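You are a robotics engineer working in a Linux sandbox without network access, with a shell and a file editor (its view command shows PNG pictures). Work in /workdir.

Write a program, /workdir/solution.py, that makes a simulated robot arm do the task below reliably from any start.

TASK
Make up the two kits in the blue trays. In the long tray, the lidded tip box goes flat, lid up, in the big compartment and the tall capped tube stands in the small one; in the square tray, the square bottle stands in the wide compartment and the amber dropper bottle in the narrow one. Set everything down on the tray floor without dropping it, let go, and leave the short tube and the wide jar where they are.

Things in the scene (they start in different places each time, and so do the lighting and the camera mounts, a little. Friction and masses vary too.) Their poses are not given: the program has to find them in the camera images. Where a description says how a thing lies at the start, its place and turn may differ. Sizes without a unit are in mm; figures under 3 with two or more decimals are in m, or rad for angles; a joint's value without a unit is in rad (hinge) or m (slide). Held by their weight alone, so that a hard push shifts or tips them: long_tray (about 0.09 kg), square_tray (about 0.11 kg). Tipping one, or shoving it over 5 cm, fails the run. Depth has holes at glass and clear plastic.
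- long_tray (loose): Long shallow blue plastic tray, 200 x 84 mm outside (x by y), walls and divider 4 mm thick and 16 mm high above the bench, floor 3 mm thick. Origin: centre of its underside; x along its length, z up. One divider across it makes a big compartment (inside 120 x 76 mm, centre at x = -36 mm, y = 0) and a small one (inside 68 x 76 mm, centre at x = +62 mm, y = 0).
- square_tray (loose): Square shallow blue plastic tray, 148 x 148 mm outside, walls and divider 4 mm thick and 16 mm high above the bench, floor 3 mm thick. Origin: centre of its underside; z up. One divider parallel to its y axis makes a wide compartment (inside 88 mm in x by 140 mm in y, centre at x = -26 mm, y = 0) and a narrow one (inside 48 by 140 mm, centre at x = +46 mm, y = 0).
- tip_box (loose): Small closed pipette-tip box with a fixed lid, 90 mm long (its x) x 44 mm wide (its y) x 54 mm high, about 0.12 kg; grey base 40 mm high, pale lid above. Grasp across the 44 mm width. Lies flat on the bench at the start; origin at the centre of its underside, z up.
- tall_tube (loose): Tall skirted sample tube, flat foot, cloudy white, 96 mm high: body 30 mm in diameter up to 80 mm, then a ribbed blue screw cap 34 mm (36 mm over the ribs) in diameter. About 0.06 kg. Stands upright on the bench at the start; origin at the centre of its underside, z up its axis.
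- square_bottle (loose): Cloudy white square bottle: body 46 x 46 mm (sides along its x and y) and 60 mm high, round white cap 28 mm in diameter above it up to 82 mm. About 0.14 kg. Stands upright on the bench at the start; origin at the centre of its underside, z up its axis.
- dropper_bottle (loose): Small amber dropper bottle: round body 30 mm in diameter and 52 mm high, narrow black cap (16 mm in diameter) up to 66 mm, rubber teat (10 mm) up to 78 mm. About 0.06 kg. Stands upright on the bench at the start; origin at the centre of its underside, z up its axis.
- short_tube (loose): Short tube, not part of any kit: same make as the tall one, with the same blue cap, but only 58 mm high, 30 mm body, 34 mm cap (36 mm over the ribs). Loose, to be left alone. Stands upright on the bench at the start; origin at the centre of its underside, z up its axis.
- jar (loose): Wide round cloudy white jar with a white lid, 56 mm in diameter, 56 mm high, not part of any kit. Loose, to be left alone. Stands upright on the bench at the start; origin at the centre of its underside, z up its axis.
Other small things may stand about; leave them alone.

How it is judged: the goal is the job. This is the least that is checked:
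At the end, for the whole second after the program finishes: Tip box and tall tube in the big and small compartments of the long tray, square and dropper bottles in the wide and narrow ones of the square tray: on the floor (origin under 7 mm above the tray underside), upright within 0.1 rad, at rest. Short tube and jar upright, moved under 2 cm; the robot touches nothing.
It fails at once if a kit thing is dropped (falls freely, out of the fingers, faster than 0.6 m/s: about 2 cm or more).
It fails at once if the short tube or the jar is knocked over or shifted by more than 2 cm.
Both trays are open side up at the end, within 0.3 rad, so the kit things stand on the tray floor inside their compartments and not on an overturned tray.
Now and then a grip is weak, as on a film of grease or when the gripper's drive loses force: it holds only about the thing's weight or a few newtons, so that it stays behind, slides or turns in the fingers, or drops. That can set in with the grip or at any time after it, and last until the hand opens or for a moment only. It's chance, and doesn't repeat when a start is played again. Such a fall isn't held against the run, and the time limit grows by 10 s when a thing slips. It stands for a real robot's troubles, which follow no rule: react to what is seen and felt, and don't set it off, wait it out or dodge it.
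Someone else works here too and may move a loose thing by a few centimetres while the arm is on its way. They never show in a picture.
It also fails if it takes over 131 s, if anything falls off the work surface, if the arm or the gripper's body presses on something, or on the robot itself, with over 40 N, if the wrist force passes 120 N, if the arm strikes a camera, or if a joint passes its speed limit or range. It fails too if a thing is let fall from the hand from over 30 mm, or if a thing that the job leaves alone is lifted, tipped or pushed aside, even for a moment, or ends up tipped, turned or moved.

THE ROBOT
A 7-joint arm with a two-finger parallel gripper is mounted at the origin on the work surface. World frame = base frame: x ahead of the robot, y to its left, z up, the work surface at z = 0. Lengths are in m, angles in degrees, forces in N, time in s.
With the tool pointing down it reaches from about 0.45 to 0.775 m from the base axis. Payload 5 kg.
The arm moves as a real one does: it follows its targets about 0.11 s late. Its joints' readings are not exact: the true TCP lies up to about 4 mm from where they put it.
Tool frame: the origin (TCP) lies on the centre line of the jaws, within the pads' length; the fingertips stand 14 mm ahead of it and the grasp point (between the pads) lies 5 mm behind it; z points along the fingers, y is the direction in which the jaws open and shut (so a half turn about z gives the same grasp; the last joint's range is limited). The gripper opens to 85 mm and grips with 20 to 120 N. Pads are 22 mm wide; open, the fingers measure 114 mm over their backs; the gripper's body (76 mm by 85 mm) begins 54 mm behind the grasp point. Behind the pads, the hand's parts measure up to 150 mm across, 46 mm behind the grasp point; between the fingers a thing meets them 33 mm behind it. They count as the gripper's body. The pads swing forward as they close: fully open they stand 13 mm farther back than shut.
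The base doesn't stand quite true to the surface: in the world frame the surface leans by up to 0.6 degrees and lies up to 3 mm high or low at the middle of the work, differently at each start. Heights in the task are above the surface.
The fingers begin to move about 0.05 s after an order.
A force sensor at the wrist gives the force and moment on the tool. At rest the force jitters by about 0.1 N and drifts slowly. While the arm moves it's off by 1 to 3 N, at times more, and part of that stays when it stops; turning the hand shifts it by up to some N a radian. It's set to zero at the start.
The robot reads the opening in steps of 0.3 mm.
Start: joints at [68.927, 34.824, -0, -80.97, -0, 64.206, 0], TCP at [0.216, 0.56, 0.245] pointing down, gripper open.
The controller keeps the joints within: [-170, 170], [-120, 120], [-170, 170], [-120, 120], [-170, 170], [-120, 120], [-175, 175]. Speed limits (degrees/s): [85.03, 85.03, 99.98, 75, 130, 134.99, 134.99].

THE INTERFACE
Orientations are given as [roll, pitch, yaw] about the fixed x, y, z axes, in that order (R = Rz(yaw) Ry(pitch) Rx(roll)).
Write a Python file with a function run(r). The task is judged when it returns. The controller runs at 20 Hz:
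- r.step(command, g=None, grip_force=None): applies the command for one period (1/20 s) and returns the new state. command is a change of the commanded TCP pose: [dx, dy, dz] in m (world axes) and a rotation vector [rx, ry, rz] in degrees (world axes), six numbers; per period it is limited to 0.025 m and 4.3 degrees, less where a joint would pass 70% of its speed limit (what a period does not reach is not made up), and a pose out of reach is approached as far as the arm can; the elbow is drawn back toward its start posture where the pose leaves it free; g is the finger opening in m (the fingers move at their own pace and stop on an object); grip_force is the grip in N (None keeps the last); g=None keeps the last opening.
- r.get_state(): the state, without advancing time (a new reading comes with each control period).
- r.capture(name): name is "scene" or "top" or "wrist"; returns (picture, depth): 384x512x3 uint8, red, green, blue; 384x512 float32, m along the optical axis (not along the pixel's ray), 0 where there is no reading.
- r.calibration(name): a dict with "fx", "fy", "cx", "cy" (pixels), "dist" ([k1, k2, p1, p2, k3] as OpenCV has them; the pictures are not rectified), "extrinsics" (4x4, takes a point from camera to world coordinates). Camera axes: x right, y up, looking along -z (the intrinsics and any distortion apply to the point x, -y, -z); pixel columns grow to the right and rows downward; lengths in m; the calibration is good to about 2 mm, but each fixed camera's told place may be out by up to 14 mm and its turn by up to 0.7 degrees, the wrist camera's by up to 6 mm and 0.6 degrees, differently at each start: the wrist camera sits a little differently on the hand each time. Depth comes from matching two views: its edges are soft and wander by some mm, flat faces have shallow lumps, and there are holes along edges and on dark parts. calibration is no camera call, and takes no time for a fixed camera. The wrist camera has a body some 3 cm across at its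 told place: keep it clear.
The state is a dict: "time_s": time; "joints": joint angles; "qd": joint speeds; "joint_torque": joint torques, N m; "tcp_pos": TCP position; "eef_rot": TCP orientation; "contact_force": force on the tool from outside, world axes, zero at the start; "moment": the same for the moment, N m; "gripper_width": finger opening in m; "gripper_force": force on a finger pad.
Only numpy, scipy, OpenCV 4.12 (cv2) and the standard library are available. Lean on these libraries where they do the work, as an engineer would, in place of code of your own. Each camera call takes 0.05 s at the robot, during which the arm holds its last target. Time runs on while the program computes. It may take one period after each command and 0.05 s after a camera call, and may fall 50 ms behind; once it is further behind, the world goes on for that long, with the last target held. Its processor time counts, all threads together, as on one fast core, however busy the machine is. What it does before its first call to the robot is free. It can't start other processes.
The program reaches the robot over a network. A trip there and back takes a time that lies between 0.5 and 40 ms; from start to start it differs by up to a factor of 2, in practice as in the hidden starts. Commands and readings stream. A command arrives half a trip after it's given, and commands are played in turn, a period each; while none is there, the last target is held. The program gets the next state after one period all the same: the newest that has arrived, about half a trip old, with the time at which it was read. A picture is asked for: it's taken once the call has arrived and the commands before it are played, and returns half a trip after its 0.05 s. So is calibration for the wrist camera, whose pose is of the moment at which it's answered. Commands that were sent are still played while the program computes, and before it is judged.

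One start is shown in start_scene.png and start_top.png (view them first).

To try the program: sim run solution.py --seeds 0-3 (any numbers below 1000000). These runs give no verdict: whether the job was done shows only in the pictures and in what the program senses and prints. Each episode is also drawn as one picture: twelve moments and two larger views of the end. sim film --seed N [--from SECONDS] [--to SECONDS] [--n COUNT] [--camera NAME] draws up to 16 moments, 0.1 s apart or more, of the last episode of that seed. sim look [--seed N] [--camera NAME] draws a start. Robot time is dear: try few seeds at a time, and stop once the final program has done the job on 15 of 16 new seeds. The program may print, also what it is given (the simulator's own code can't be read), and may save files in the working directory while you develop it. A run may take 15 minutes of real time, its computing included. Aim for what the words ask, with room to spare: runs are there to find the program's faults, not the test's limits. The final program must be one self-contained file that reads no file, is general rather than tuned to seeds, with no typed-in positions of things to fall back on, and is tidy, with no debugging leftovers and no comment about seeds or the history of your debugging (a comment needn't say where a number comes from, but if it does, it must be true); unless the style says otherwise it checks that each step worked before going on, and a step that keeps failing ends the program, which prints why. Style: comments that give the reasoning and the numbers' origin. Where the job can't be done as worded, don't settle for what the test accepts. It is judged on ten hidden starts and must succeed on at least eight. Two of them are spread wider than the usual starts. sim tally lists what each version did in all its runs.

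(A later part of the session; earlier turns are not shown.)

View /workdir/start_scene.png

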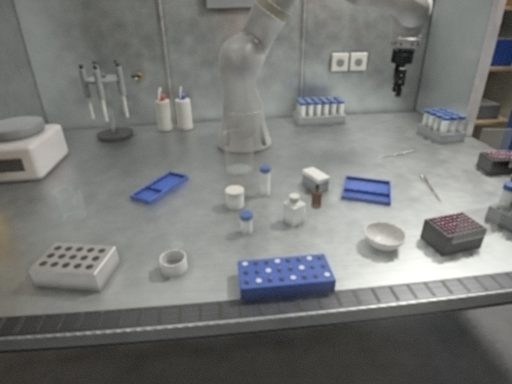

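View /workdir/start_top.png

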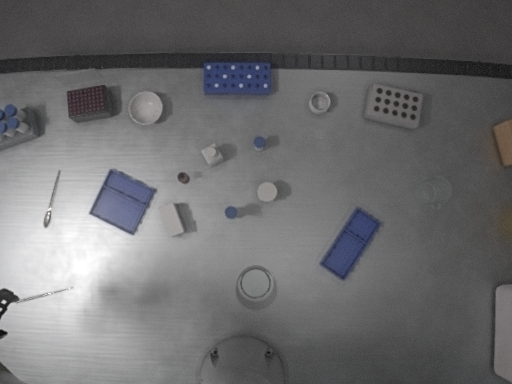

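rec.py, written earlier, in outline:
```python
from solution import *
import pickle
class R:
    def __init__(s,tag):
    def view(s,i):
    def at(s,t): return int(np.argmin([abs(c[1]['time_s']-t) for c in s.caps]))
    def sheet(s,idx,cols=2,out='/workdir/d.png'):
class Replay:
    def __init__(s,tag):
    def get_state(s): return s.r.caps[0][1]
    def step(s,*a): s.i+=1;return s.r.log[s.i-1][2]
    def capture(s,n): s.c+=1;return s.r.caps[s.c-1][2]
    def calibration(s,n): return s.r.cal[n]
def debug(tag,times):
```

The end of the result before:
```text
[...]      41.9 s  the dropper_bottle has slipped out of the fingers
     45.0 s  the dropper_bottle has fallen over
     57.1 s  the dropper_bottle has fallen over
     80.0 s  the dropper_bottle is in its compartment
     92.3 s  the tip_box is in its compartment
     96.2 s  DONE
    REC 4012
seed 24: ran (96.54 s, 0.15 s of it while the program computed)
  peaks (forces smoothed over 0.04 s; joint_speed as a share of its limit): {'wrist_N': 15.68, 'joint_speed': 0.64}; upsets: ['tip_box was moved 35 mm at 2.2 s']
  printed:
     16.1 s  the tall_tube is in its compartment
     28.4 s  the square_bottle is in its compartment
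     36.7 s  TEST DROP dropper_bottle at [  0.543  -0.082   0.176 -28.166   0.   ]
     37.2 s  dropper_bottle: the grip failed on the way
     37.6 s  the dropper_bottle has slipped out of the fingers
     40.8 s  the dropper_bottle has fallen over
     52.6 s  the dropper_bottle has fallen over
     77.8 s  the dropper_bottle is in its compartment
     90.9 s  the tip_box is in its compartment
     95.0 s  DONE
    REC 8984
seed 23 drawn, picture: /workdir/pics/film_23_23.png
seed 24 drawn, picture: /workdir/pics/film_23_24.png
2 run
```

```bash
cd /workdir; python3 -c "
from rec import *
j=debug('2530',[28.8,44.6]);r=j.robot.r
r.sheet([i for i,c in enumerate(r.caps) if 25<c[1]['time_s']<29 or 43<c[1]['time_s']<44.7][:6],2)"
```

View /workdir/d.png

View /workdir/pics/film_23_24.png

```text
 15.7 s  the tall_tube is in its compartment
 24.2 s  square_bottle: the grip failed on the way
 24.6 s  the square_bottle has slipped out of the fingers
 28.8 s  the square_bottle has fallen over
  cap 23 pose [ 0.6261 -0.1882  0.1816 57.0028  0.    ] hold None
   tall_tube [0.6345 0.2923 0.0034] 0 0 0 False
   tip_box [ 0.7111 -0.1724  0.0002] 103 0 0 False
   short_tube [ 0.6611 -0.0302  0.0002] 0 0 0 False
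   dropper_bottle [ 0.4989 -0.0234  0.0007] 0 0 0 False
   jar [ 0.4564 -0.1389  0.0001] 0 0 0 False
   square_bottle [ 0.6413 -0.1085  0.0241] 282 90 -1 False
   Tray(name='square_tray', xy=array([ 0.355 , -0.3803]), yaw=np.float64(333.5232185579185))
   Tray(name='long_tray', xy=array([0.5783, 0.3223]), yaw=np.float64(331.92339456219713))
   blob [ 0.6466 -0.1442] 4072 0.03 0.049 (0.0801939697265625, 0.04298171234130859)
   blob [ 0.6554 -0.0448] 246 0.023 0.06 (0.024576690673828124, 0.00880051612854004)
 28.8 s  square_bottle: no grasp is within reach and clear of its neighbours
  cap 23 pose [ 0.6261 -0.1882  0.1816 57.0028  0.    ] hold None
   tall_tube [0.6345 0.2923 0.0034] 0 0 0 False
   tip_box [ 0.7111 -0.1724  0.0002] 103 0 0 False
   short_tube [ 0.6611 -0.0302  0.0002] 0 0 0 False
   dropper_bottle [ 0.4989 -0.0234  0.0007] 0 0 0 False
   jar [ 0.4564 -0.1389  0.0001] 0 0 0 False
   square_bottle [ 0.6413 -0.1085  0.0241] 282 90 -1 False
   Tray(name='square_tray', xy=array([ 0.355 , -0.3803]), yaw=np.float64(333.5232185579185))
   Tray(name='long_tray', xy=array([0.5783, 0.3223]), yaw=np.float64(331.92339456219713))
   blob [ 0.6466 -0.1442] 4072 0.03 0.049 (0.0801939697265625, 0.04298171234130859)
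   blob [ 0.6554 -0.0448] 246 0.023 0.06 (0.024576690673828124, 0.00880051612854004)
 29.3 s  the square_bottle has fallen over
 29.3 s  square_bottle: no grasp is within reach and clear of its neighbours
 41.6 s  the dropper_bottle is in its compartment
 43.3 s  the square_bottle has fallen over
 43.3 s  square_bottle: no grasp is within reach and clear of its neighbours
 44.6 s  tip_box: no grasp is within reach and clear of its neighbours
  cap 35 pose [  0.7211  -0.2161   0.1519 102.5773   0.    ] hold None
   tall_tube [0.6345 0.2923 0.0034] 0 0 0 False
   tip_box [ 0.7109 -0.1716  0.0002] 104 0 0 False
   short_tube [ 0.6611 -0.0302  0.0002] 0 0 0 False
   dropper_bottle [ 0.3977 -0.3994  0.0038] 0 0 0 False
   jar [ 0.455  -0.1414  0.0002] 0 0 0 False
   square_bottle [ 0.6403 -0.1085  0.024 ] 283 90 1 False
   Tray(name='square_tray', xy=array([ 0.3554, -0.3798]), yaw=np.float64(333.7094656755187))
   Tray(name='long_tray', xy=array([0.5783, 0.3223]), yaw=np.float64(331.92339456219713))
   blob [ 0.6475 -0.1443] 6426 0.023 0.049 (0.07864473724365234, 0.04817335510253906)
   blob [ 0.7899 -0.2132] 135 0.022 0.034 (0.04660943603515625, 0.013983568191528321)
   blob [ 0.8303 -0.2231] 253 0.022 0.035 (0.047107627868652344, 0.013065839767456055)
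 45.0 s  tip_box: no grasp is within reach and clear of its neighbours
 45.4 s  tip_box: no grasp is within reach and clear of its neighbours
 45.7 s  tip_box: no grasp is within reach and clear of its neighbours
 46.1 s  tip_box: no grasp is within reach and clear of its neighbours
Failed('five steps with the tip_box failed, the last because no grasp is within reach and clear of its neighbours')
```

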